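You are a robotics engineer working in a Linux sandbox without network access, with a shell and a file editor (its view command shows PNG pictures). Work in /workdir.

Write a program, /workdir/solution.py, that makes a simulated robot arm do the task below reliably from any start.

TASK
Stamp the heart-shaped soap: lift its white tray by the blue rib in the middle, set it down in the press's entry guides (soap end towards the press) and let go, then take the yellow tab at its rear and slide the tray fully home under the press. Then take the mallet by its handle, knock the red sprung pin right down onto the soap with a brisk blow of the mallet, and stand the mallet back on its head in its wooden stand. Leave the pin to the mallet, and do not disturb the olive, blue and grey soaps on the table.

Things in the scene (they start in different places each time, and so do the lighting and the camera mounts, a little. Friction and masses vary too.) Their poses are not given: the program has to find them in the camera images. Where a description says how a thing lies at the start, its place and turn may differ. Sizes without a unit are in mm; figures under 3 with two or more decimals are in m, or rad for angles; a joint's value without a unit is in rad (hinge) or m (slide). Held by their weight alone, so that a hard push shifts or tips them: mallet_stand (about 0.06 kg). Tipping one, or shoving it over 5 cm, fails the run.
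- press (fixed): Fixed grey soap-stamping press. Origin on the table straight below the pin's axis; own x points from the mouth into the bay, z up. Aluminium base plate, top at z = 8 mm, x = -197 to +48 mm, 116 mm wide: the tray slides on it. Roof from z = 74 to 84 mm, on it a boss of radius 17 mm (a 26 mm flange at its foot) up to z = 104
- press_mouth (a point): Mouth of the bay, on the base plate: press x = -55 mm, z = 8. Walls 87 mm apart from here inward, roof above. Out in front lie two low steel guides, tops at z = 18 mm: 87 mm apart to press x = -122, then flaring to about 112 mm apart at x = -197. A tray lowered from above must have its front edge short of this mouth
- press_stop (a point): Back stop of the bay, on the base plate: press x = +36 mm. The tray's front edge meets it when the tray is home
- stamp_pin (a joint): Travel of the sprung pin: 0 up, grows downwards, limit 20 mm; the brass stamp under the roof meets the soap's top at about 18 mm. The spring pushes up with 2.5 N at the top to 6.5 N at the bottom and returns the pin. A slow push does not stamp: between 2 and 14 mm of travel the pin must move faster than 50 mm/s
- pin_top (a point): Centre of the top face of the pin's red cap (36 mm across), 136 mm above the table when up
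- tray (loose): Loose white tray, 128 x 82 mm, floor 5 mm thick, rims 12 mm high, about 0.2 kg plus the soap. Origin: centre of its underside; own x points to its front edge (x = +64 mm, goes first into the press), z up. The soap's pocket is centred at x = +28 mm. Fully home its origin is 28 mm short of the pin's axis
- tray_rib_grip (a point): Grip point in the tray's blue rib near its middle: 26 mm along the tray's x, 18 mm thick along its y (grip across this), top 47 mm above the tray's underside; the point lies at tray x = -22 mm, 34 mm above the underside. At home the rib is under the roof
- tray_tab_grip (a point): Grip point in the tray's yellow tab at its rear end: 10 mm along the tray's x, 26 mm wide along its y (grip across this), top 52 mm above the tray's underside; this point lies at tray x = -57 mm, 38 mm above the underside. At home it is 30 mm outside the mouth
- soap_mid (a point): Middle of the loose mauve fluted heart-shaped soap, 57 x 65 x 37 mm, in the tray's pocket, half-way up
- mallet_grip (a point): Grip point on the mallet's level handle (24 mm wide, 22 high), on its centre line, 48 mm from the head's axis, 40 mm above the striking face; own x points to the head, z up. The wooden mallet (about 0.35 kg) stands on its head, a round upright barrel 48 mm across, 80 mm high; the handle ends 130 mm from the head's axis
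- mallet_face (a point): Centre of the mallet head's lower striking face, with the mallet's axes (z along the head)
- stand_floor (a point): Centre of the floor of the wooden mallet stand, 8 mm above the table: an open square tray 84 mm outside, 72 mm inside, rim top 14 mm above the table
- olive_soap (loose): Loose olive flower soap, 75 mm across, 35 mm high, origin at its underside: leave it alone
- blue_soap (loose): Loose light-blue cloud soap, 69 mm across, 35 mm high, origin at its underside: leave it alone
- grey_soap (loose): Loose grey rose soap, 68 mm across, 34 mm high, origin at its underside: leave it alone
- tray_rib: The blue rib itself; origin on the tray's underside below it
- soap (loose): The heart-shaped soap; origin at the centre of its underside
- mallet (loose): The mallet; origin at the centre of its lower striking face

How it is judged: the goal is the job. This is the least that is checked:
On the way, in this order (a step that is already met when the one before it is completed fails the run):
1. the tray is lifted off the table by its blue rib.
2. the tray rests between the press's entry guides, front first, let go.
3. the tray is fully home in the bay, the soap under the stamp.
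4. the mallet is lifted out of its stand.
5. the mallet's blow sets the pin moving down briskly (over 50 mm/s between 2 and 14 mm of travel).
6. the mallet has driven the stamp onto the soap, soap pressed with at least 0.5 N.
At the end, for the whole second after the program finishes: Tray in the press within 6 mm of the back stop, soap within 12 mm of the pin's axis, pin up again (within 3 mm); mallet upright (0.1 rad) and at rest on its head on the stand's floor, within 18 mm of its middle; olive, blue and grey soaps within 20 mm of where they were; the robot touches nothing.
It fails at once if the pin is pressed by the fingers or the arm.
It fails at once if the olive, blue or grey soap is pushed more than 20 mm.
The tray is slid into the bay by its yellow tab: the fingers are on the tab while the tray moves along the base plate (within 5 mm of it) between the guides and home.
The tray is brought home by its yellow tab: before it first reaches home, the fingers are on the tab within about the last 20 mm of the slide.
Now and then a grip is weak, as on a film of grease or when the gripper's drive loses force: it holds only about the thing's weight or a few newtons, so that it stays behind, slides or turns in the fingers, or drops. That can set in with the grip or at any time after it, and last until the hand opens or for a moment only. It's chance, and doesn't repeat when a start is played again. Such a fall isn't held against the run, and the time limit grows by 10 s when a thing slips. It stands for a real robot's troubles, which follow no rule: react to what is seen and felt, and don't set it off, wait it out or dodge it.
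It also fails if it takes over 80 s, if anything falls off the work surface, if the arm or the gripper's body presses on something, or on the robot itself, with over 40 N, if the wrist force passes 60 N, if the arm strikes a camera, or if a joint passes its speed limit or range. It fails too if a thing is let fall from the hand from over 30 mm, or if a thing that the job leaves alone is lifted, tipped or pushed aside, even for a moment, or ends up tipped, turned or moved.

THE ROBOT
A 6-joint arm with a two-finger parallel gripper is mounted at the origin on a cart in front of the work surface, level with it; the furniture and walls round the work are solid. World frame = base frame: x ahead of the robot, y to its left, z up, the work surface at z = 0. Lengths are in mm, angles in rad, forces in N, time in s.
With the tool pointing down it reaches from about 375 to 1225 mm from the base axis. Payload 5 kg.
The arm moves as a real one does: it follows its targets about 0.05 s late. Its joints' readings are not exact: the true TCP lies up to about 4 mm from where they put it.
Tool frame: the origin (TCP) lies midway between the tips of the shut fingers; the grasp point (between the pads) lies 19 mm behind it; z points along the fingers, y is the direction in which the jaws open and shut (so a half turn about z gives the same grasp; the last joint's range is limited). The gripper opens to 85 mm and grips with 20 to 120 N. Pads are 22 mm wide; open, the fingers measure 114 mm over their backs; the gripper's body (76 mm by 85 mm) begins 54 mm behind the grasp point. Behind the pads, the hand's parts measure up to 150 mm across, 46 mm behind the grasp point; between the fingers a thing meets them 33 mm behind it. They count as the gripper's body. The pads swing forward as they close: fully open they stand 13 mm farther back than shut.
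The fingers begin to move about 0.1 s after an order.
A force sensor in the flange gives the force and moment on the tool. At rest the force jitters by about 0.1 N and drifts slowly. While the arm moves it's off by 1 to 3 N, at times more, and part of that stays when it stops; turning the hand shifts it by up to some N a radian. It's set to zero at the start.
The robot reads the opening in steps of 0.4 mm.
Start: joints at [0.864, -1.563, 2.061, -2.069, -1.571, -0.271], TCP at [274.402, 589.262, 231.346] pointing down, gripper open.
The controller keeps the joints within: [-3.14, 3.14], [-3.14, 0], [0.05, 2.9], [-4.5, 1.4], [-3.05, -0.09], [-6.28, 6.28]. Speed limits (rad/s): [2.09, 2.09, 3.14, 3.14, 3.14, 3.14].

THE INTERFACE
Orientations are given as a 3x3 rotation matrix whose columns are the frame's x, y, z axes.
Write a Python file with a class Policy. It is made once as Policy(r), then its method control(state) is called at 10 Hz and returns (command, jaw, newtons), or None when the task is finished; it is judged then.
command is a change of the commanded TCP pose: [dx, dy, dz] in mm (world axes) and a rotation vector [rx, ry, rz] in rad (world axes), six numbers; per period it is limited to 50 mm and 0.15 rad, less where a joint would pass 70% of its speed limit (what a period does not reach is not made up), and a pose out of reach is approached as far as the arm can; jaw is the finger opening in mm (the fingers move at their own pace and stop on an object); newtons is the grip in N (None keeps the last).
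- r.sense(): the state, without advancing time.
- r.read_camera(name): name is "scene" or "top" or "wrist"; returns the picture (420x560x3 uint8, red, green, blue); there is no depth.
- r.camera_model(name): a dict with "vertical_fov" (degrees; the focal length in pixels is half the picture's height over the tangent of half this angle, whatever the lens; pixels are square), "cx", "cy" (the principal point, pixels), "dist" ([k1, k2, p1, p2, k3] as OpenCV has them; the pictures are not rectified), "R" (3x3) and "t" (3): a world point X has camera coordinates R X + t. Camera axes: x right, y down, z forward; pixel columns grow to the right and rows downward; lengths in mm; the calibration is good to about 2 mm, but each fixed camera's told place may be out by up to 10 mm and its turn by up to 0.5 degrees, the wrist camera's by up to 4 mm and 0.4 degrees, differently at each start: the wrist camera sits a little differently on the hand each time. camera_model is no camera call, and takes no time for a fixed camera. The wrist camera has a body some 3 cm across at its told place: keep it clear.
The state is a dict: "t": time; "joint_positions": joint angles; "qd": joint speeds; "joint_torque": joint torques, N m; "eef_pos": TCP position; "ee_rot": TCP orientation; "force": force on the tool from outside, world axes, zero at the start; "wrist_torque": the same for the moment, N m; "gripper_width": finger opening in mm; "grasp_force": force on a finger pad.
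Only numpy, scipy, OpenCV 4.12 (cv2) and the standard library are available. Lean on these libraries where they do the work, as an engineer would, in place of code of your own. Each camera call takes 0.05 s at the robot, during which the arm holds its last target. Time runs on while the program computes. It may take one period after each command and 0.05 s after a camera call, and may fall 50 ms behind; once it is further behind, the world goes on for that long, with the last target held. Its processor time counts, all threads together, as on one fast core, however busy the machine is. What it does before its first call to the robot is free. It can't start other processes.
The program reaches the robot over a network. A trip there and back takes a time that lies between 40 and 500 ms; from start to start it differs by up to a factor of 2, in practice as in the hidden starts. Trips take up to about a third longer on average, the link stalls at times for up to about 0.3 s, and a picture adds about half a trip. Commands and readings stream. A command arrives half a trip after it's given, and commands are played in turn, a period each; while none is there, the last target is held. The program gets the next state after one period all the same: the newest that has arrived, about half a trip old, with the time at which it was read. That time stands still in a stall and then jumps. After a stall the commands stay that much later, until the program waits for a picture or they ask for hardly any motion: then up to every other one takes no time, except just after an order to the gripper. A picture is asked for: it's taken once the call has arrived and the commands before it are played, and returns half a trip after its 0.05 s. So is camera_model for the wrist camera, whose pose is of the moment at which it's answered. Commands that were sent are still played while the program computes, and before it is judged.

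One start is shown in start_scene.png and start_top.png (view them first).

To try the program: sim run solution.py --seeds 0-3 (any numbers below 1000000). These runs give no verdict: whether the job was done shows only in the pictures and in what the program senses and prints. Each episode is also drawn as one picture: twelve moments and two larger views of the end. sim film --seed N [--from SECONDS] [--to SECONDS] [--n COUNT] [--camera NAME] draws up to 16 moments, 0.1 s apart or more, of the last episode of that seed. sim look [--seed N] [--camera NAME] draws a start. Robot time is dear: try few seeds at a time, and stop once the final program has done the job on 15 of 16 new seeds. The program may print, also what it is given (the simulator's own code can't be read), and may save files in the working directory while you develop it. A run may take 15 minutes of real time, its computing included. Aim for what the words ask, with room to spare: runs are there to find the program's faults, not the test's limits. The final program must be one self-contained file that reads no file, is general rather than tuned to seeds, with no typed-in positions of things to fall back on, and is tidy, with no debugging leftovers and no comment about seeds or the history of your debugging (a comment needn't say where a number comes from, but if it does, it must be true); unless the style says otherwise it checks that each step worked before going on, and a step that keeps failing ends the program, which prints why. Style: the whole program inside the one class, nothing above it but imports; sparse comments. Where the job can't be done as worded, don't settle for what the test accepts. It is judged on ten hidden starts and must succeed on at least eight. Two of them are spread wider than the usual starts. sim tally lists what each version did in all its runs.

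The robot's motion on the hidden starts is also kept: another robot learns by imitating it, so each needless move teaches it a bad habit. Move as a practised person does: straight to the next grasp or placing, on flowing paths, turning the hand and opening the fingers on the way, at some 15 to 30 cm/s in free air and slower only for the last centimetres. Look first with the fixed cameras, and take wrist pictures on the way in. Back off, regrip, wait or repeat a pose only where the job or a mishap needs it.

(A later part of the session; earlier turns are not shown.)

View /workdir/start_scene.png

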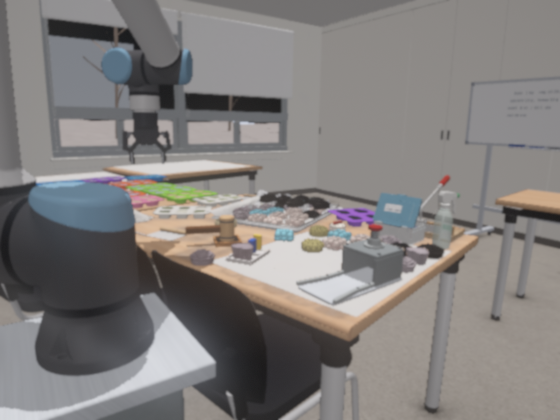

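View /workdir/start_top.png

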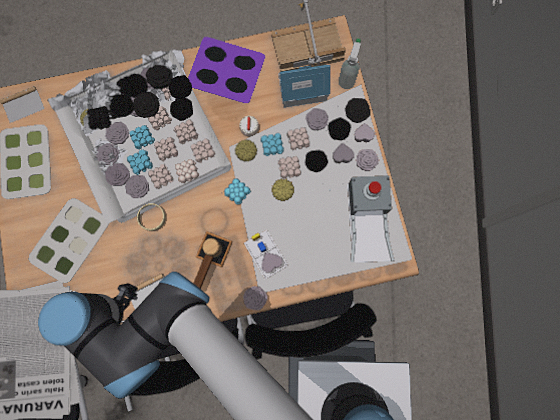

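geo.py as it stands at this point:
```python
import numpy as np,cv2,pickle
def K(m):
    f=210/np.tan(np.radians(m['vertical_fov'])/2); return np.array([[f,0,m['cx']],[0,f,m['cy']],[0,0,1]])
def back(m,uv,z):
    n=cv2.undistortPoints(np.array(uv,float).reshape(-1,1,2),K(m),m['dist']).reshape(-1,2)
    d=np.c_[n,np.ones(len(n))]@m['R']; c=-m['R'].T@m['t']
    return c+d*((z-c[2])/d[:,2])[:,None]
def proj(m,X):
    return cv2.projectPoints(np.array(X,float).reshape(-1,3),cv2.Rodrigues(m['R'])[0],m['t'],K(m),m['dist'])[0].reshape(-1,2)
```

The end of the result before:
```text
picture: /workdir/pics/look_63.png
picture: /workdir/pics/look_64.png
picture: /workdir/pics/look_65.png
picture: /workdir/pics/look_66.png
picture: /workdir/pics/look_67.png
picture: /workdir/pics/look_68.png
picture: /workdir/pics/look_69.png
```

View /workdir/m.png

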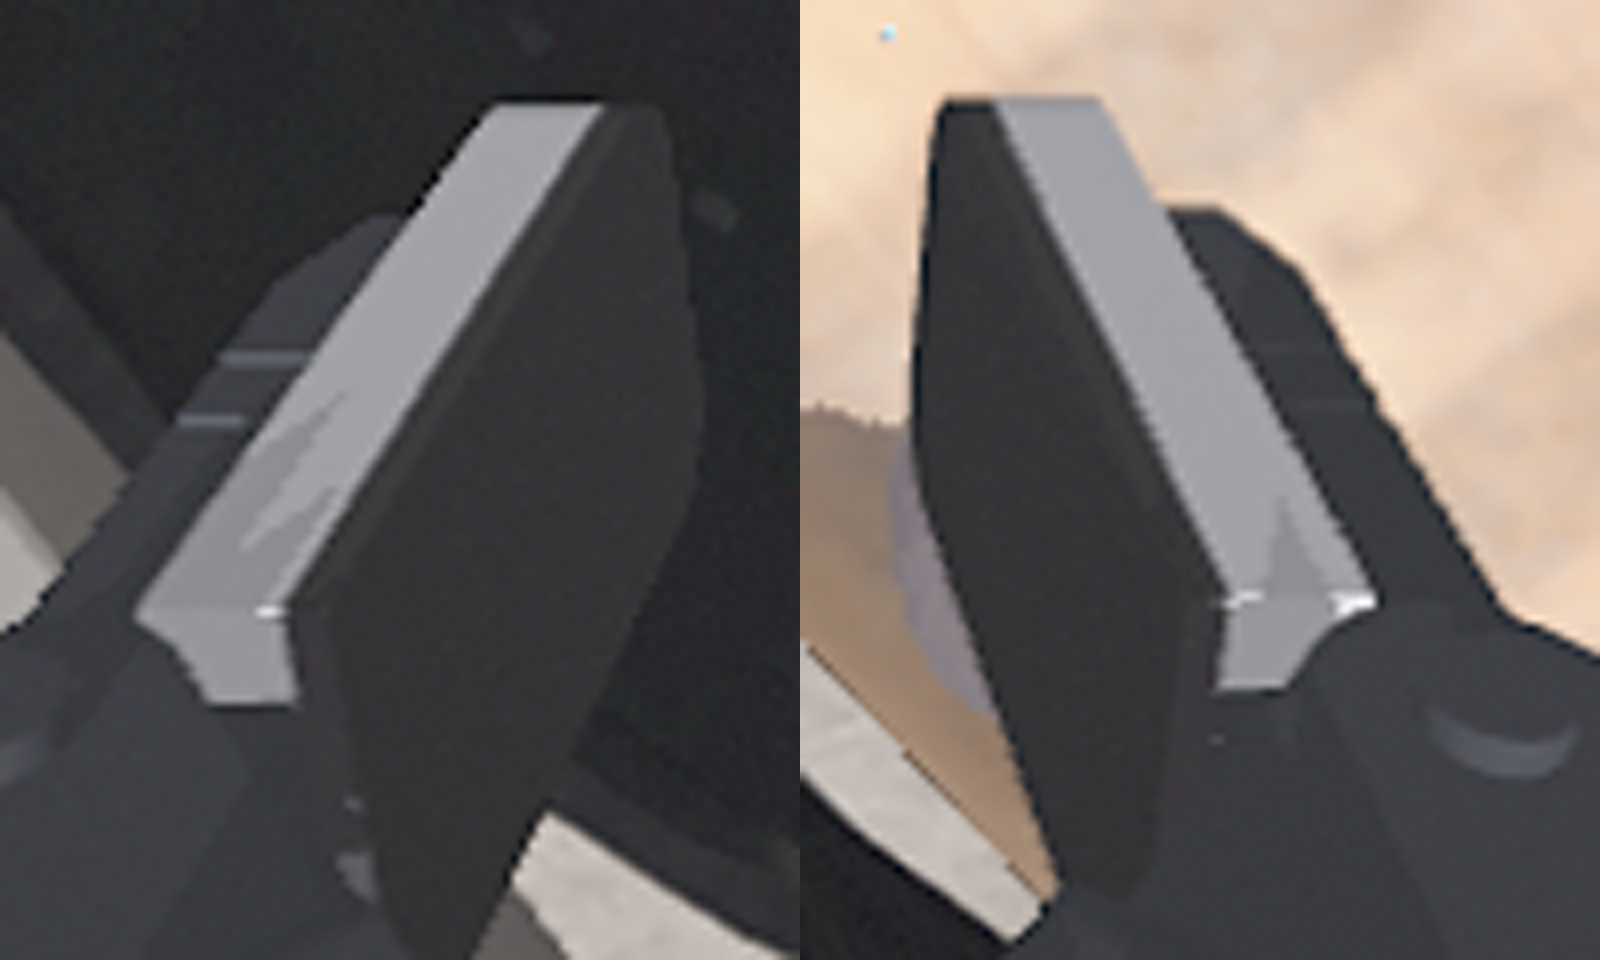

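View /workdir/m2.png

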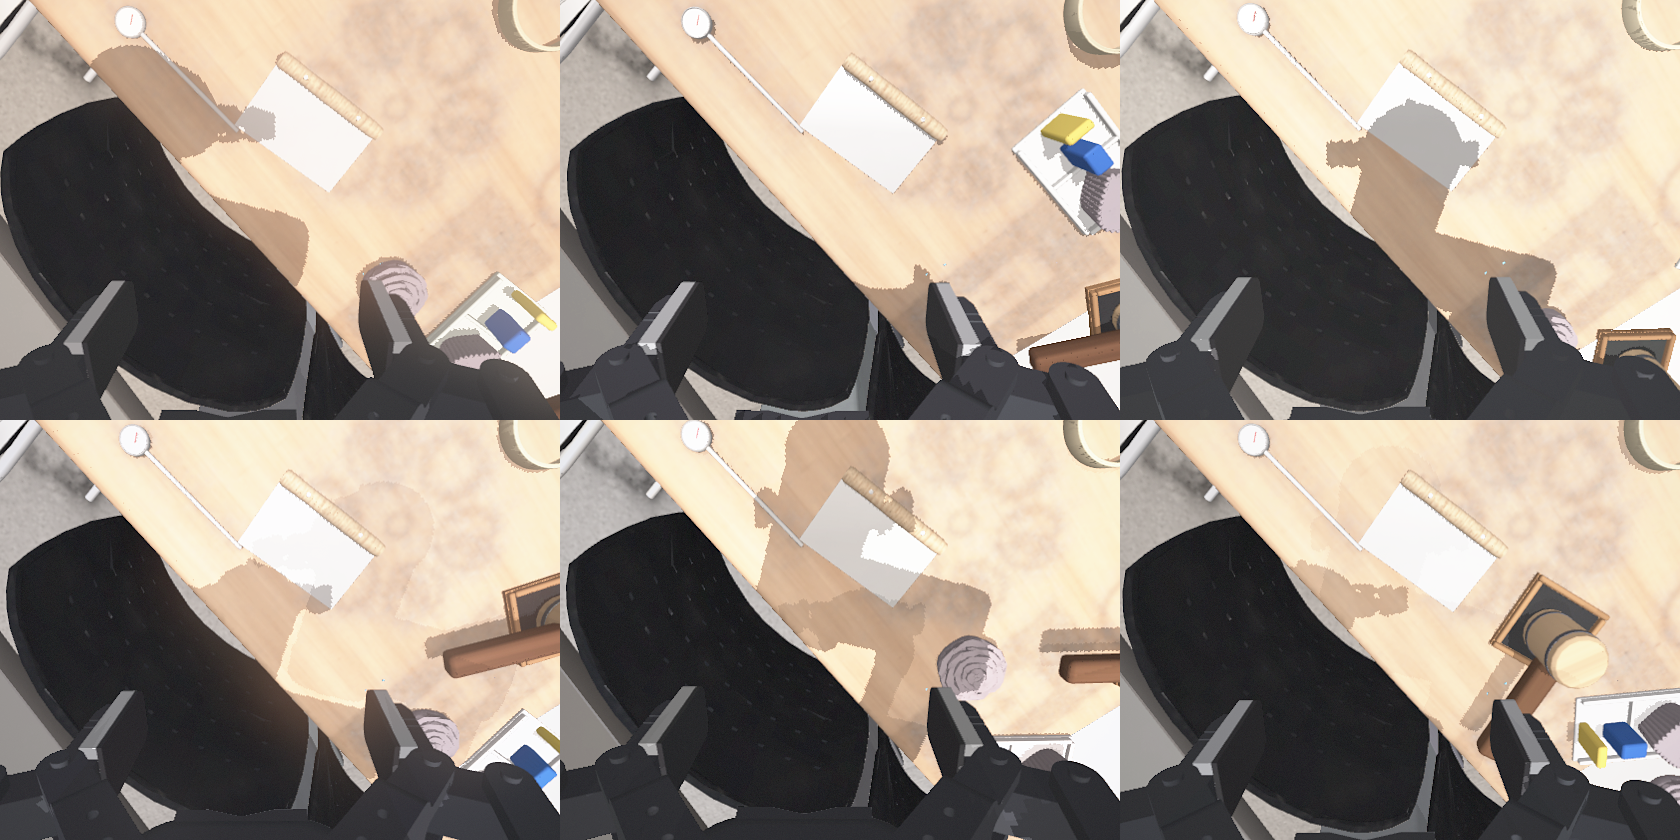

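```bash
cd /workdir; cat > meas2.py <<'E'
from geo import *
np.set_printoptions(precision=2,suppress=True)
o=pickle.load(open('d/s0.pkl','rb'))
im,m,s=o[0]
L=[(60+(u+.5)/8-.5,270+(v+.5)/8-.5) for u,v in [(497,103),(605,103),(287,608),(135,613),(662,105),(700,470)]]
R=[(355+(u-800+.5)/8-.5,270+(v+.5)/8-.5) for u,v in [(1100,98),(995,98),(1228,597),(1376,600),(940,100),(915,470)]]
n=cv2.undistortPoints(np.array(L+R).reshape(-1,1,2),K(m),m['dist']).reshape(-1,2)
Rt=s['ee_rot']; d=np.c_[n,np.ones(len(n))]@m['R']@Rt; c=Rt.T@(-m['R'].T@m['t']-s['eef_pos']); print(c,s['gripper_width'])
for x in (11,9,7):
    P=c+d*((x-c[0])/d[:,0])[:,None]; print(x); print(np.c_[P[:6],P[6:]])
for im,m,s in o[1:]:
    Rt=s['ee_rot'];print(Rt.T@(-m['R'].T@m['t']-s['eef_pos']))
E
python3 meas2.py
```

```text
[  83.53    9.04 -142.29] 85.355
11
[[ 11.   -45.84 -21.32  11.    50.07 -20.81]
 [ 11.   -41.05 -21.3   11.    45.4  -20.8 ]
 [ 11.   -40.67 -54.32  11.    45.29 -53.66]
 [ 11.   -45.77 -54.59  11.    50.34 -53.82]
 [ 11.   -38.47 -21.46  11.    42.92 -20.97]
 [ 11.   -28.82 -46.82  11.    36.04 -46.75]]
9
[[  9.   -47.35 -17.98   9.    51.2  -17.46]
 [  9.   -42.43 -17.97   9.    46.4  -17.45]
 [  9.   -42.04 -51.89   9.    46.29 -51.21]
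 [  9.   -47.28 -52.18   9.    51.48 -51.38]
 [  9.   -39.78 -18.13   9.    43.85 -17.62]
 [  9.   -29.86 -44.19   9.    36.78 -44.12]]
7
[[  7.   -48.87 -14.65   7.    52.33 -14.11]
 [  7.   -43.81 -14.63   7.    47.4  -14.1 ]
 [  7.   -43.41 -49.46   7.    47.29 -48.77]
 [  7.   -48.79 -49.76   7.    52.62 -48.94]
 [  7.   -41.09 -14.8    7.    44.79 -14.28]
 [  7.   -30.91 -41.55   7.    37.53 -41.49]]
[  83.54    9.05 -142.29]
[  83.54    9.05 -142.29]
[  83.54    9.06 -142.29]
[ -196.24  -135.14 -1235.57]
[  83.54    9.06 -142.29]
[ -199.07  -149.86 -1285.57]
[  83.54    9.05 -142.29]
[  83.54    9.05 -142.3 ]
```

```bash
cd /workdir; cat > vis.txt <<'E'
    # ---------- geometry ----------

    @staticmethod
    def mat(p):
        """4x4 matrix (or matrices) of poses [x, y, z, yaw, pitch, roll]."""
        p = np.asarray(p, float)
        T = np.zeros(p.shape[:-1] + (4, 4))
        T[..., :3, :3] = Rotation.from_euler("ZYX", p[..., 3:]).as_matrix()
        T[..., :3, 3] = p[..., :3]
        T[..., 3, 3] = 1
        return T

    def at(self, x=0, y=0, z=0, yaw=0, pitch=0, roll=0):
        return self.mat([x, y, z, yaw, pitch, roll])

    @staticmethod
    def vec(T):
        return np.r_[T[:3, 3], Rotation.from_matrix(T[:3, :3]).as_euler("ZYX")]

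    @staticmethod
    def tilt(T):
        return np.arccos(np.clip(T[2, 2], -1, 1))

    @staticmethod
    def box(xs, ys, zs, r=0.0):
        """Points whose hull is a box with edges rounded by r."""
        dirs = np.array([d for d in itertools.product((-1, 0, 1), repeat=3) if any(d)], float)
        dirs /= np.linalg.norm(dirs, axis=1, keepdims=True)
        corners = np.array(list(itertools.product(*[(min(a) + r, max(a) - r) for a in (xs, ys, zs)])))
        return (corners[:, None] + r * dirs).reshape(-1, 3) if r else corners

    @staticmethod
    def disc(x, y, z, r):
        a = np.linspace(0, 2 * np.pi, 24, endpoint=False)
        return np.c_[x + r * np.cos(a), y + r * np.sin(a), np.full(24, z)]

    def build_models(self):
        """A model lists convex parts, nearest first, each with the cue that shows its outline."""
        box, disc = self.box, self.disc
        heart = [(0, 0), (12, 18), (27, 30), (41, 32), (52, 25), (56, 13)]
        soap = np.array([(x, s * y, z) for x, y in heart for s in (-1, 1) for z in (5, 42)], float)
        self.tray_model = [
            (soap, None),
            (box((-35, -9), (-9, 9), (5, 47), 2), "blue"),
            (box((-62, -52), (-13, 13), (5, 52), 2), "yellow"),
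            (box((-64, 60), (37, 41), (4, 12), 1), "any"),
            (box((-64, 60), (-41, -37), (4, 12), 1), "any"),
            (box((59, 64), (-40, 40), (4, 11), 1), "any"),
            (box((-64, 64), (-40, 40), (0, 5), 1), "any")]
        cap = (np.vstack([disc(0, 0, 136, 17.5), disc(0, 0, 129, 18)]), "red")
        roof_screws = [(disc(x, y, 86, 4.3), "dark") for x in (-44, 36) for y in (-49.5, 49.5)]
        guide_screws = [(disc(x, y, 19, 3), "dark") for x in (-71, -111) for y in (-48.5, 48.5)]
        body = (box((-55, 48), (-55.5, 55.5), (8, 84), 3), "any")
        flares = [(np.array([(x, s * (y + w), z) for x, y in ((-122, 43.5), (-197, 55.5))
                             for w in (0, 10) for z in (9, 17)], float), "any") for s in (-1, 1)]
        self.press_model = [cap] + roof_screws + [body] + guide_screws + flares
        self.press_marks = [cap] + roof_screws + [(body[0], None)] + guide_screws
        head = np.vstack([disc(0, 0, z, r) for z, r in ((0, 22), (10, 24), (70, 24), (80, 22.5))])
        self.mallet_model = [(disc(0, 0, 79, 23.3), "any"), (head, "any"),
                             (box((-130, -20), (-12, 12), (29, 51), 3), "red")]
        self.stand_model = [(box((-36, 36), (-36, 36), (12, 12)), "dark"),
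                            (box((-42, 42), (-42, 42), (1, 14), 1), "any")]

    # ---------- vision ----------

    def make_view(self, picture, model, world_from_camera):
        f = picture.shape[0] / 2 / np.tan(np.radians(model["vertical_fov"]) / 2)
        K = np.array([[f, 0, model["cx"]], [0, f, model["cy"]], [0, 0, 1]])
        rgb = cv2.undistort(picture, K, np.asarray(model["dist"], float)).astype(np.float32)
        red, green, blue = cv2.split(rgb)
        total = red + green + blue + 30
        dark = -np.log(total)
        cues = {"blue": 3 * (blue - red) / total, "yellow": 3 * (green - blue) / total,
                "red": 4 * (red - green) / total, "dark": dark, "bright": -dark, "any": np.log(rgb + 10)}
        return SimpleNamespace(K=K, pose=world_from_camera, cues=cues, rgb=rgb, slopes={},
                               hidden=np.zeros(picture.shape[:2], np.uint8))

    @staticmethod
    def project(view, T, points):
        M = view.K @ (np.linalg.inv(view.pose) @ T)[..., :3, :]
        q = points @ np.swapaxes(M[..., :3], -1, -2) + M[..., None, :, 3]
        return q[..., :2] / np.maximum(q[..., 2:], 5)

    @staticmethod
    def unproject(view, pixel, z):
        ray = view.pose[:3, :3] @ np.linalg.solve(view.K, [pixel[0], pixel[1], 1])
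        return view.pose[:3, 3] + ray * (z - view.pose[2, 3]) / ray[2]

    def outline(self, view, model, T, spacing):
        """Visible samples of the parts' outlines: points, a point further along each, cues."""
        covered = view.hidden.copy()
        h, w = covered.shape
        points, ahead, cues = [], [], []
        for cloud, cue in model:
            uv = self.project(view, T, cloud).astype(np.float32)
            ring = cv2.convexHull(uv, returnPoints=False).ravel()
            ring = np.r_[ring, ring[0]]
            if cue:
                arc = np.r_[0, np.cumsum(np.linalg.norm(np.diff(uv[ring], axis=0), axis=1))]
                s = np.linspace(0, arc[-1], int(np.clip(arc[-1] / spacing, 12, 150)), endpoint=False)
                a, b = (np.stack([np.interp(s + d, arc, c) for c in cloud[ring].T], 1) for d in (0.1, 0.3))
                u, v = np.rint(self.project(view, T, a)).astype(int).T
                seen = (u > 3) & (u < w - 4) & (v > 3) & (v < h - 4)
                seen[seen] = covered[v[seen], u[seen]] == 0
                points.append(a[seen])
                ahead.append(b[seen])
                cues += [cue] * seen.sum()
            corners = np.rint(uv[ring]).astype(np.int32)
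            cv2.fillConvexPoly(covered, corners, 1)
            cv2.polylines(covered, [corners], True, 1, 2)
        return np.vstack(points), np.vstack(ahead), np.array(cues)

    def normals(self, view, T, points, ahead):
        uv = self.project(view, T, points)
        along = self.project(view, T, ahead) - uv
        along /= np.linalg.norm(along, axis=-1, keepdims=True) + 1e-9
        return uv, np.stack([-along[..., 1], along[..., 0]], -1)

    @staticmethod
    def edge_strength(view, cues, uv, inward, blur):
        """Step of each sample's cue towards the inside of its part; samples run along the last axis."""
        out = np.zeros(uv.shape[:-1], np.float32)
        for cue in set(cues):
            if (cue, blur) not in view.slopes:
                smooth = cv2.GaussianBlur(view.cues[cue], (0, 0), blur)
                view.slopes[cue, blur] = [cv2.Sobel(smooth, -1, dx, 1 - dx, scale=(blur + 0.4) / 3.2) for dx in (1, 0)]
            pick = cues == cue
            where = np.ascontiguousarray(uv[:, pick], np.float32)
            gx, gy = (cv2.remap(g, where, None, cv2.INTER_LINEAR).reshape(*where.shape[:2], -1)
                      for g in view.slopes[cue, blur])
            nx, ny = (inward[:, pick, k, None].astype(np.float32) for k in (0, 1))
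            across, along = gx * nx + gy * ny, gx * ny - gy * nx
            across = np.abs(across).max(-1) if cue == "any" else across[..., 0]
            out[:, pick] = across - 0.5 * np.abs(along).max(-1)
        return np.maximum(out, 0)

    def search(self, view, model, T, spans, blur=1.5, pivot=None):
        """Best pose on a grid about T; spans maps a pose axis to its offsets."""
        pivot = np.eye(4) if pivot is None else pivot
        grid = np.stack(np.meshgrid(*[spans.get(k, [0]) for k in range(6)]), -1).reshape(-1, 6)
        poses = T @ pivot @ self.mat(grid) @ np.linalg.inv(pivot)
        points, ahead, cues = self.outline(view, model, T, 7)
        if not len(points):
            return T
        strength = self.edge_strength(view, cues, *self.normals(view, poses, points, ahead), blur)
        return poses[np.argmax((strength / (strength + 0.12)).mean(1))]

    def fit(self, view, model, T, sigma, reaches=(5, 3, 2)):
        """Pull the model's outlines onto the picture's edges. Returns the pose and the share matched."""
        sigma = np.array(sigma, float)
        x = np.zeros(6)
        for reach in reaches:
            pose = T @ self.mat(x * sigma)
            points, ahead, cues = self.outline(view, model, pose, 4)
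            if len(points) < 12:
                return T, 0.0
            uv, inward = self.normals(view, pose, points, ahead)
            offsets = np.arange(-reach, reach + 0.1, 0.25)
            probes = uv + offsets[:, None, None] * inward
            strength = self.edge_strength(view, cues, probes, np.broadcast_to(inward, probes.shape), 0.7)
            peaks = strength * (strength >= maximum_filter1d(strength, 5, axis=0))
            peaks[[0, -1]] = 0
            best = np.argmax(np.sqrt(peaks) * np.exp(-(offsets[:, None] / reach) ** 2), 0)
            found = peaks[best, np.arange(len(best))] > 0.05
            edge = (uv + offsets[best, None] * inward)[found]

            def misses(x):
                return ((self.project(view, T @ self.mat(x * sigma), points[found]) - edge) * inward[found]).sum(1)

            def residuals(x):
                d, soft = misses(x), reach / 3
                return np.r_[np.sign(d) * soft * np.sqrt(np.log1p((d / soft) ** 2)), x]

            x = least_squares(residuals, x, method="lm", max_nfev=60, xtol=1e-3, ftol=1e-3, diff_step=None).x
        return T @ self.mat(x * sigma), (np.abs(misses(x)) < 1.2).sum() / len(points)

    def blobs(self, view, mask, z, smallest, largest):
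        """Centres, at height z, of the mask's patches whose area lies in a range of square millimetres."""
        _, labels, stats, centres = cv2.connectedComponentsWithStats(mask.astype(np.uint8))
        for i in np.flatnonzero(stats[1:, cv2.CC_STAT_AREA] >= 6) + 1:
            p = self.unproject(view, centres[i], z)
            area = stats[i, cv2.CC_STAT_AREA] * (np.linalg.norm(p - view.pose[:3, 3]) / view.K[0, 0]) ** 2
            if smallest < area < largest:
                yield p, labels == i

    def spot_tray(self, view):
        blue, yellow, red = (view.cues[c] for c in ("blue", "yellow", "red"))
        ribs = [p for p, _ in self.blobs(view, (blue > 0.7) & (yellow < -0.4), 38, 150, 2500)]
        tabs = [p for p, _ in self.blobs(view, (yellow > 0.65) & (red < 0.45), 42, 60, 2200)]
        pairs = [(abs(np.hypot(*(a - b)[:2]) - 35), a, b) for a in ribs for b in tabs]
        miss, rib, tab = min(pairs, key=lambda pair: pair[0], default=(np.inf, None, None))
        if miss > 14:
            return None
        return self.at(rib[0], rib[1], 0, np.arctan2(*(rib - tab)[1::-1])) @ self.at(22)

    def spot_press(self, view):
        fits = []
        for p, _ in self.blobs(view, view.cues["red"] > 1.4, 135, 600, 1800):
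            T = self.at(p[0], p[1], 0, np.arctan2(p[1], p[0]))
            faces = [(cloud * [1, 1, 0] + [0, 0, cloud[:, 2].max() - 1], cue) for cloud, cue in self.press_model]
            T = self.search(view, faces, T, {0: [-3, 0, 3], 1: [-3, 0, 3], 3: np.arange(-1.5, 1.5, 0.025)}, 1.0)
            fits.append(self.fit(view, self.press_model, T, [5, 5, 0, 0.05, 0, 0], (2, 1.5)))
        T, share = max(fits, key=lambda fit: fit[1], default=(None, 0))
        self.note("press top", share)
        return T if share > 0.4 else None

    def spot_mallet(self, view):
        brown = (view.cues["red"] > 0.62) & (view.rgb[..., 0] < 0.75 * np.percentile(view.rgb[..., 0], 90))
        width = int(np.ceil(12 * view.K[0, 0] / view.pose[2, 3]))
        brown = cv2.morphologyEx(brown.astype(np.uint8), cv2.MORPH_OPEN, np.ones((width, width), np.uint8))
        fits = []
        for p, patch in self.blobs(view, brown, 48, 1100, 6000):
            _, axes = cv2.PCACompute(np.argwhere(patch)[:, ::-1].astype(float), None)
            along = self.unproject(view, self.project(view, np.eye(4), p[None])[0] + axes[0], 48) - p
            for turn in (0, np.pi):
                T = self.at(p[0], p[1], 8, np.arctan2(along[1], along[0]) + turn) @ self.at(77)
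                T = self.search(view, self.mallet_model, T, pivot=self.at(-77), blur=1.0, spans={
                    0: np.arange(-21, 22, 3), 1: np.arange(-6, 7, 2), 3: np.arange(-0.2, 0.21, 0.04)})
                fits.append(self.fit(view, self.mallet_model, T, [5, 5, 0, 0.05, 0, 0], (2, 1.5)))
        T, share = max(fits, key=lambda fit: fit[1], default=(None, 0))
        self.note("mallet top", sorted(round(f[1],2) for f in fits))
        return T if share > 0.5 else None
E
cat > head.txt <<'E'
import itertools
from types import SimpleNamespace

import cv2
import numpy as np
from scipy.ndimage import maximum_filter1d
from scipy.optimize import least_squares
from scipy.spatial.transform import Rotation


class Policy:
E
cat > off.py <<'E'
import pickle,time,sys
exec(open('head.txt').read()+open('vis.txt').read())
np.set_printoptions(precision=2,suppress=True,linewidth=160)
P=Policy(); P.build_models(); P.note=lambda *a:print(*a,end=' | ')
def campose(m):
    T=np.eye(4);T[:3,:3]=m['R'].T;T[:3,3]=-m['R'].T@m['t'];return T
def draw(v,items,f=2,gam=.7):
    im=cv2.resize((255*(v.rgb[...,::-1]/255)**gam).astype('uint8'),None,fx=f,fy=f,interpolation=cv2.INTER_CUBIC)
    for model,T in items:
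        if T is None: continue
        p,a,c=P.outline(v,model,T,3)
        for u in P.project(v,T,p): cv2.circle(im,tuple(np.rint((u+.5)*f-.5).astype(int)),1 if f>2 else 0,(0,255,0),-1)
    return im
def sheet(ims,n,name='m.png'):
    ims=list(ims); ims+=[ims[0]*0]*(-len(ims)%n)
    cv2.imwrite(name,np.vstack([np.hstack(ims[k:k+n]) for k in range(0,len(ims),n)]))
E
cat > t1.py <<'E'
from off import *
m=pickle.load(open('d/p0.pkl','rb'))['top'][0]
ims=[]
for s,i in enumerate(list(range(1,7))+list(range(9,63))):
    im=cv2.imread(f'pics/look_{i}.png')[...,::-1].copy()
    t0=time.time(); v=P.make_view(im,m,campose(m)); a=P.spot_tray(v); b=P.spot_press(v); t1=time.time(); c=P.spot_mallet(v)
    print(s,*[None if T is None else P.vec(T)[[0,1,3]] for T in (a,b,c)],'%.2f %.2f'%(t1-t0,time.time()-t1))
    ims.append(draw(v,[(P.tray_model,a),(P.press_model,b),(P.mallet_model,c)],1)[140:340,130:440])
sheet(ims,6)
E
python3 t1.py
```

View /workdir/m.png

```text
press top 0.9415204678362573 | mallet top [] | 0 [488.99 458.51  -0.93] [627.58  13.85  -0.2 ] None 0.06 0.00
press top 0.7705882352941177 | mallet top [] | 1 [444.56 324.59  -2.64] [677.21  76.79   0.19] None 0.05 0.00
press top 0.8197674418604651 | mallet top [] | 2 [518.04 483.1   -1.21] [643.7    2.64  -0.12] None 0.05 0.00
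press top 0.8837209302325582 | mallet top [] | 3 [599.44 333.95  -0.79] [620.59  55.    -0.1 ] None 0.04 0.00
press top 0.8538011695906432 | mallet top [] | 4 [420.85 277.63  -2.59] [643.11   6.67  -0.04] None 0.05 0.00
press top 0.8092485549132948 | mallet top [] | 5 [384.36 298.35  -0.4 ] [562.75 129.7   -0.06] None 0.04 0.00
press top 0 | mallet top [] | 6 [481.76 342.63  -0.35] None None 0.00 0.00
press top 0.8662790697674418 | mallet top [] | 7 [470.09 404.2    2.6 ] [628.54 -11.44  -0.1 ] None 0.04 0.00
press top 0.9011627906976745 | mallet top [np.float64(0.73), np.float64(0.89)] | 8 [394.95 356.96   1.68] [645.34  20.3    0.2 ] [609.02 344.26  -0.21] 0.05 0.03
press top 0.8197674418604651 | mallet top [] | 9 [451.34 248.78   0.95] [573.15  51.28   0.02] None 0.05 0.00
press top 0.7543859649122807 | mallet top [] | 10 [563.43 340.27  -0.03] [635.28  29.31   0.08] None 0.05 0.00
press top 0.813953488372093 | mallet top [] | 11 [424.36 202.52  -2.89] [620.45 -23.98  -0.21] None 0.04 0.00
press top 0.7906976744186046 | mallet top [] | 12 [572.32 397.18   1.56] [610.12 -26.65  -0.14] None 0.05 0.00
press top 0 | mallet top [] | 13 [415.51 216.92   2.11] None None 0.01 0.00
press top 0.8823529411764706 | mallet top [] | 14 [458.4  396.51   2.28] [596.9  128.54  -0.03] None 0.05 0.00
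press top 0.75 | mallet top [] | 15 [432.29 297.86  -2.43] [632.29 -61.36   0.07] None 0.05 0.00
press top 0.7485380116959064 | mallet top [] | 16 [547.6  323.06   2.81] [645.03 -30.57  -0.07] None 0.04 0.00
press top 0 | mallet top [] | 17 [527.15 248.88   0.99] None None 0.01 0.00
press top 0.8070175438596491 | mallet top [] | 18 [430.22 296.29  -2.36] [603.88 -13.49  -0.22] None 0.04 0.00
press top 0.8764705882352941 | mallet top [] | 19 [567.79 262.    -2.4 ] [643.8   63.72  -0.17] None 0.05 0.00
press top 0 | mallet top [] | 20 [505.51 189.56   2.14] None None 0.00 0.00
press top 0.7529411764705882 | mallet top [] | 21 [525.24 246.45   2.89] [583.18  74.69  -0.19] None 0.05 0.00
press top 0.7151162790697675 | mallet top [] | 22 [515.68 172.71   2.74] [573.59  -1.53   0.03] None 0.05 0.00
press top 0.7906976744186046 | mallet top [] | 23 [461.64 445.36  -1.16] [621.48  -9.98  -0.19] None 0.05 0.00
press top 0.838150289017341 | mallet top [] | 24 [496.54 368.04   1.6 ] [616.99 -53.99  -0.01] None 0.04 0.00
press top 0 | mallet top [] | 25 [498.51 527.2   -1.01] None None 0.01 0.00
press top 0 | mallet top [] | 26 [452.83 463.81   2.  ] None None 0.00 0.00
press top 0.7647058823529411 | mallet top [] | 27 [438.53 279.04   1.45] [633.11  99.93  -0.11] None 0.04 0.00
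press top 0.8488372093023255 | mallet top [] | 28 [556.8  380.97  -3.14] [677.65  42.29  -0.11] None 0.05 0.00
press top 0.8218390804597702 | mallet top [] | 29 [526.12 359.69   2.58] [594.09 -49.95  -0.12] None 0.05 0.00
press top 0.7368421052631579 | mallet top [] | 30 [451.2  353.01   2.52] [618.61  -9.33   0.  ] None 0.05 0.00
press top 0.6842105263157895 | mallet top [] | 31 [568.95 373.36  -0.87] [689.25 -13.4    0.06] None 0.04 0.00
press top 0.7309941520467836 | mallet top [] | 32 [495.1  463.3   -0.14] [629.87  -1.61   0.02] None 0.04 0.00
press top 0.8095238095238095 | mallet top [] | 33 [518.81 474.62   1.59] [583.21  95.28  -0.22] None 0.05 0.00
press top 0 | mallet top [] | 34 [507.18 385.39  -2.61] None None 0.00 0.00
press top 0 | mallet top [] | 35 [529.47 361.72   2.56] None None 0.00 0.00
press top 0.7209302325581395 | mallet top [] | 36 [438.11 334.05  -1.46] [609.97 -43.63  -0.09] None 0.05 0.00
press top 0.8430232558139535 | mallet top [] | 37 [440.01 306.65  -1.28] [589.48  35.64   0.06] None 0.05 0.00
press top 0 | mallet top [] | 38 [522.4  331.05  -1.68] None None 0.01 0.00
press top 0.877906976744186 | mallet top [] | 39 [536.54 358.76   2.06] [600.59 103.08  -0.05] None 0.04 0.00
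press top 0 | mallet top [] | 40 [449.96 190.83   0.05] None None 0.01 0.00
press top 0 | mallet top [] | 41 [454.75 215.88  -1.56] None None 0.00 0.00
press top 0 | mallet top [] | 42 None None None 0.00 0.00
press top 0.8313953488372093 | mallet top [] | 43 [579.32 447.24  -0.85] [630.72  17.07  -0.02] None 0.05 0.00
press top 0.8187134502923976 | mallet top [] | 44 [495.33 306.01  -0.25] [599.35   7.78  -0.11] None 0.05 0.00
press top 0.75 | mallet top [] | 45 [482.27 210.14  -2.39] [598.72  13.58   0.15] None 0.04 0.00
press top 0.783625730994152 | mallet top [] | 46 [466.21 239.49  -2.74] [622.36  -5.46   0.02] None 0.04 0.00
press top 0.8888888888888888 | mallet top [] | 47 [470.82 296.56  -2.66] [617.26  -9.16  -0.12] None 0.04 0.00
press top 0.8023255813953488 | mallet top [] | 48 [522.63 385.42  -1.41] [625.55  97.64   0.13] None 0.05 0.00
press top 0 | mallet top [] | 49 [524.08 409.22  -1.55] None None 0.00 0.00
press top 0.8117647058823529 | mallet top [] | 50 [513.59 391.62   1.9 ] [633.26  42.25   0.17] None 0.05 0.00
press top 0.8470588235294118 | mallet top [] | 51 [544.14 315.22   0.65] [639.6   34.48  -0.14] None 0.04 0.00
press top 0.847953216374269 | mallet top [] | 52 [454.51 498.43   0.43] [612.13  -4.97  -0.14] None 0.04 0.00
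press top 0.8620689655172413 | mallet top [] | 53 [481.71 245.82  -2.51] [613.38 -60.71   0.17] None 0.04 0.00
press top 0 | mallet top [] | 54 [468.75 472.11  -2.63] None None 0.01 0.00
press top 0.7719298245614035 | mallet top [] | 55 [528.78 182.69   1.67] [641.99  -3.79   0.04] None 0.04 0.00
press top 0.6918604651162791 | mallet top [] | 56 [551.43 448.92  -0.82] [646.75  38.46   0.1 ] None 0.05 0.00
press top 0.8823529411764706 | mallet top [] | 57 [532.25 268.26   0.87] [607.05  66.19  -0.04] None 0.04 0.00
press top 0 | mallet top [] | 58 None None None 0.01 0.00
press top 0.8304093567251462 | mallet top [] | 59 [449.8  172.55  -0.97] [624.6    2.83   0.09] None 0.04 0.00
```

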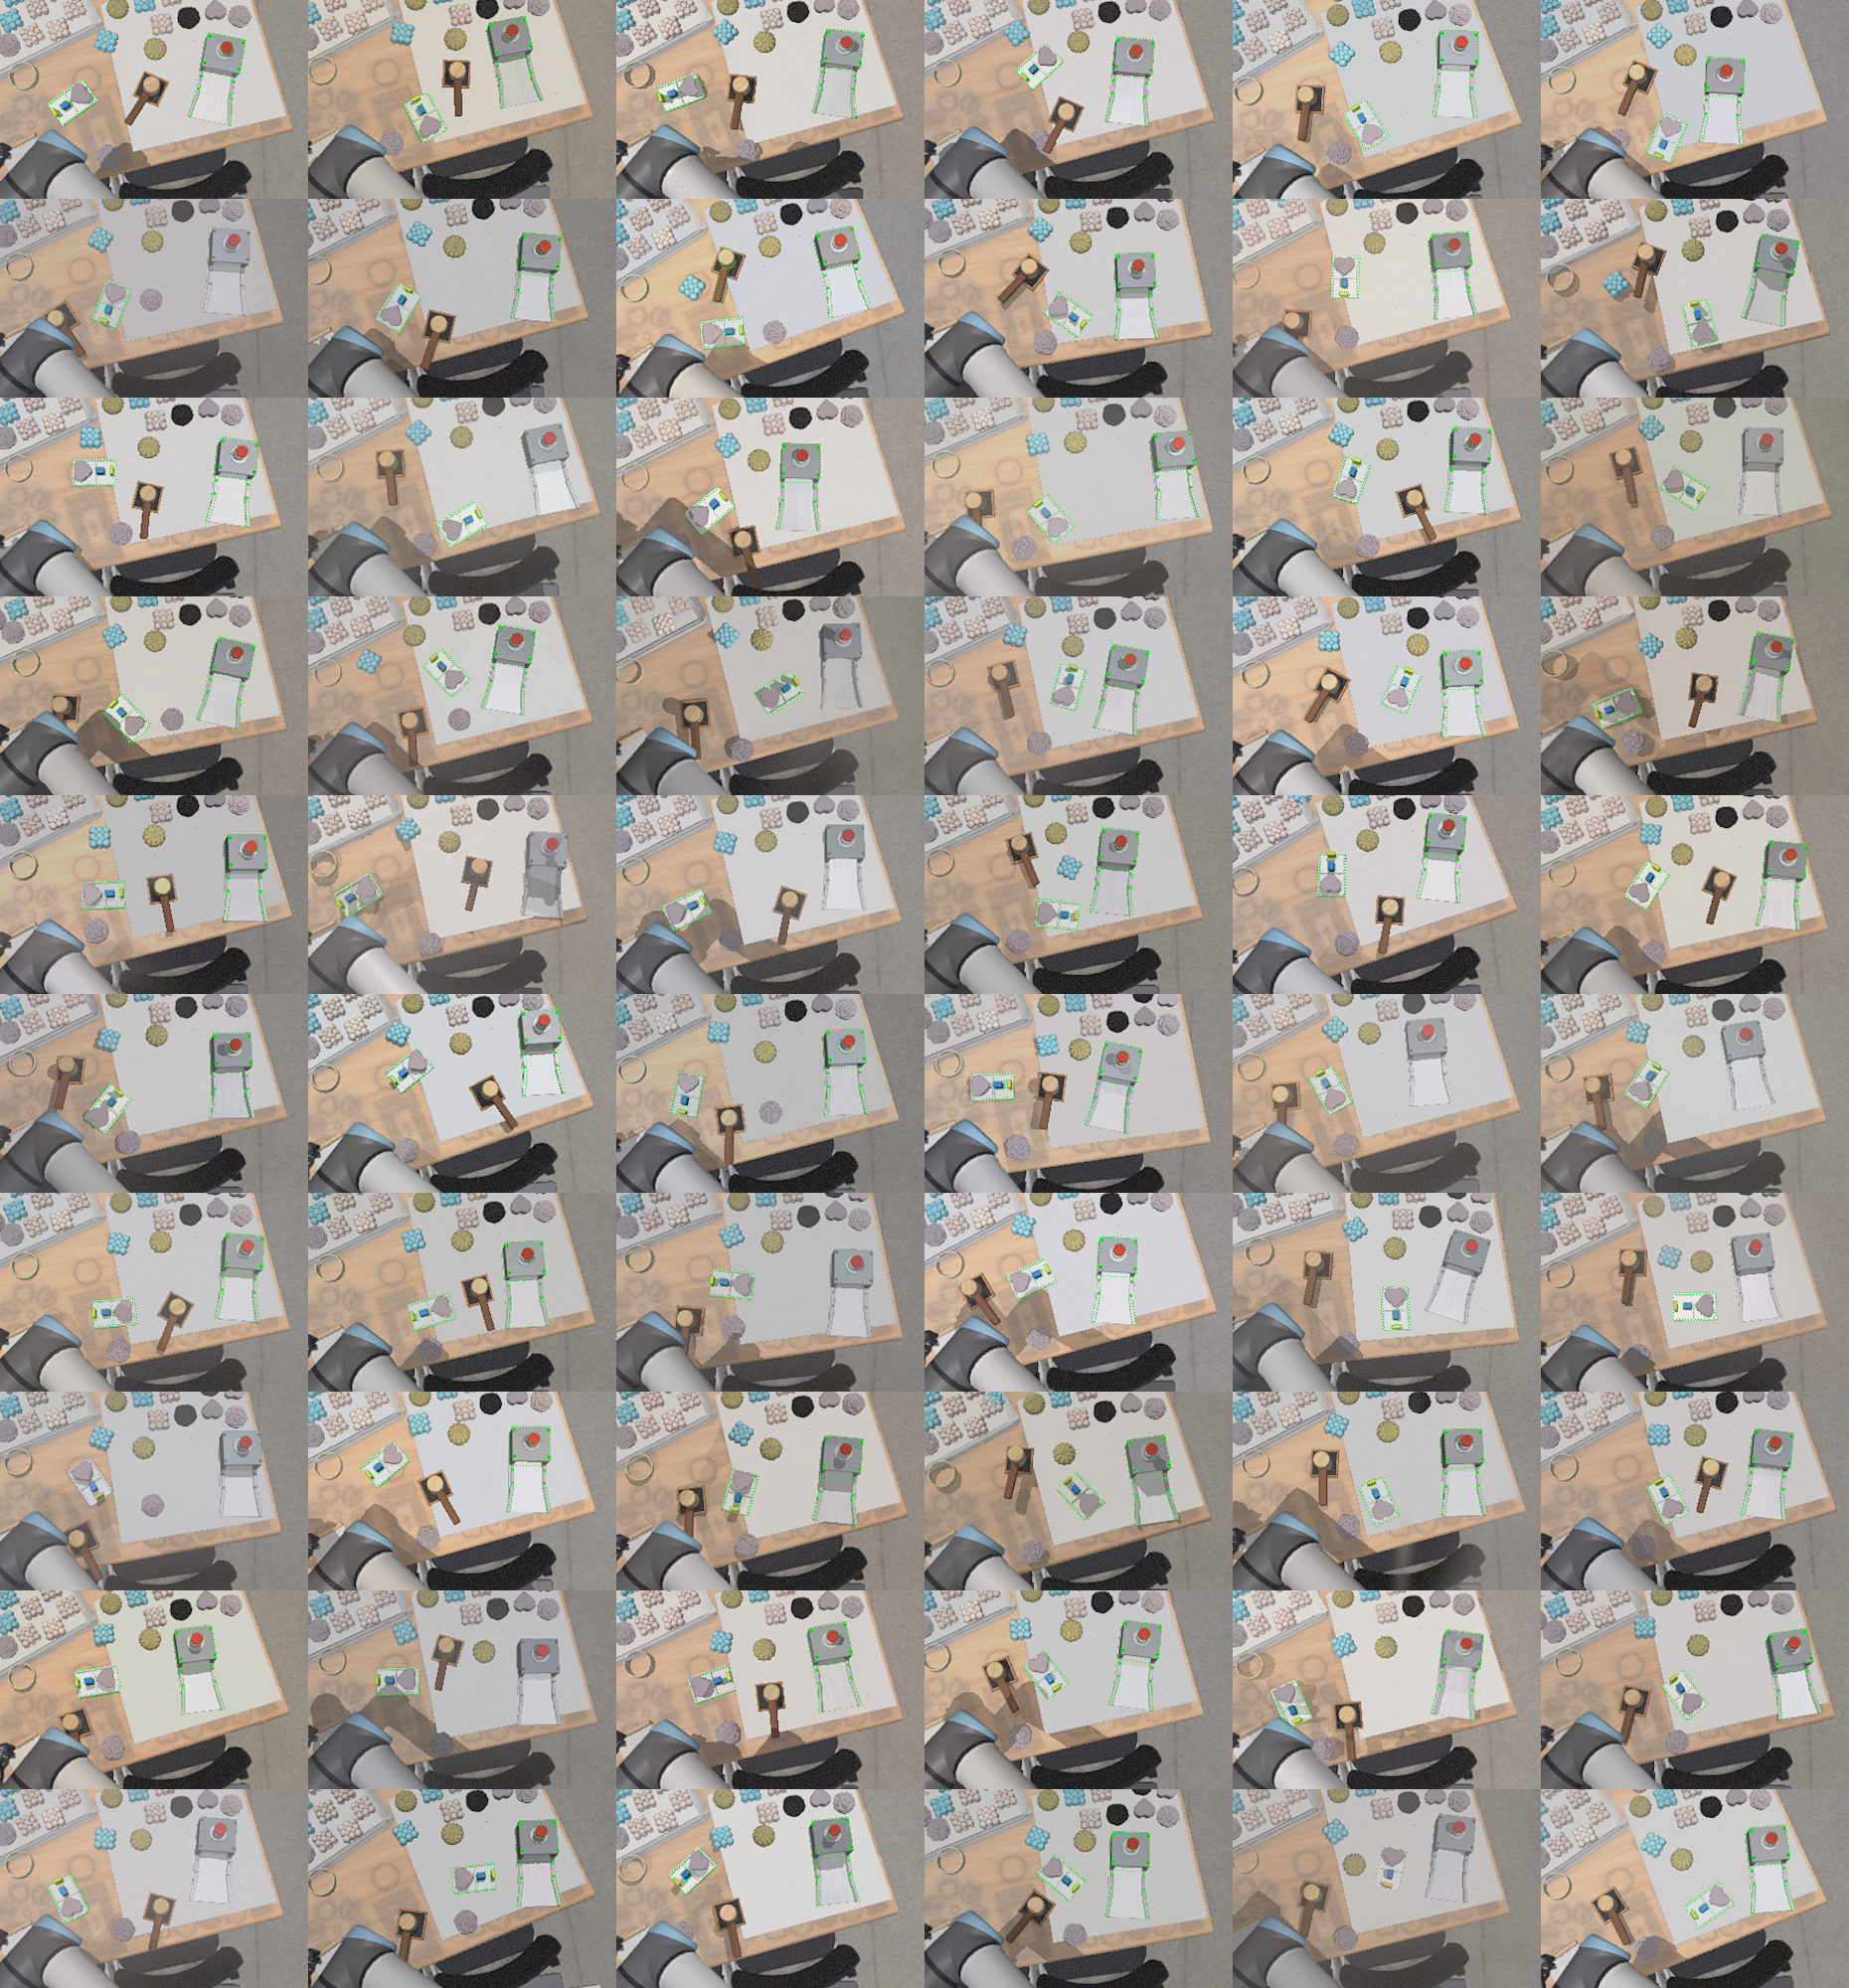

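```bash
cd /workdir; python3 - <<'E'
s=open('vis.txt').read()
s=s.replace("""        rgb = cv2.undistort(picture, K, np.asarray(model["dist"], float)).astype(np.float32)
""","""        haze = np.percentile(cv2.blur(picture, (3, 3))[::3, ::3], 1, axis=(0, 1))
        rgb = cv2.undistort(picture, K, np.asarray(model["dist"], float))
        rgb = np.maximum(rgb - haze.astype(np.float32), 0)
""")
open('vis.txt','w').write(s)
E
cat > t2.py <<'E'
from off import *
m=pickle.load(open('d/p0.pkl','rb'))['top'][0]
ims=[];L=list(range(1,7))+list(range(9,63))
for s in (0,8,17,25,42,58,23,40):
    im=cv2.imread(f'pics/look_{L[s]}.png')[...,::-1].copy()
    v=P.make_view(im,m,campose(m))
    c=lambda a:cv2.resize(a[140:340,150:430],None,fx=1.6,fy=1.6)
    ims.append(c(v.rgb[...,::-1].astype('uint8')))
    for k in ('red','yellow','blue'): ims.append(c(cv2.applyColorMap(np.clip(v.cues[k]*(255/1.5),0,255).astype('uint8'),cv2.COLORMAP_TURBO)))
sheet(ims[:24],4)
E
python3 t2.py
```

View /workdir/m.png

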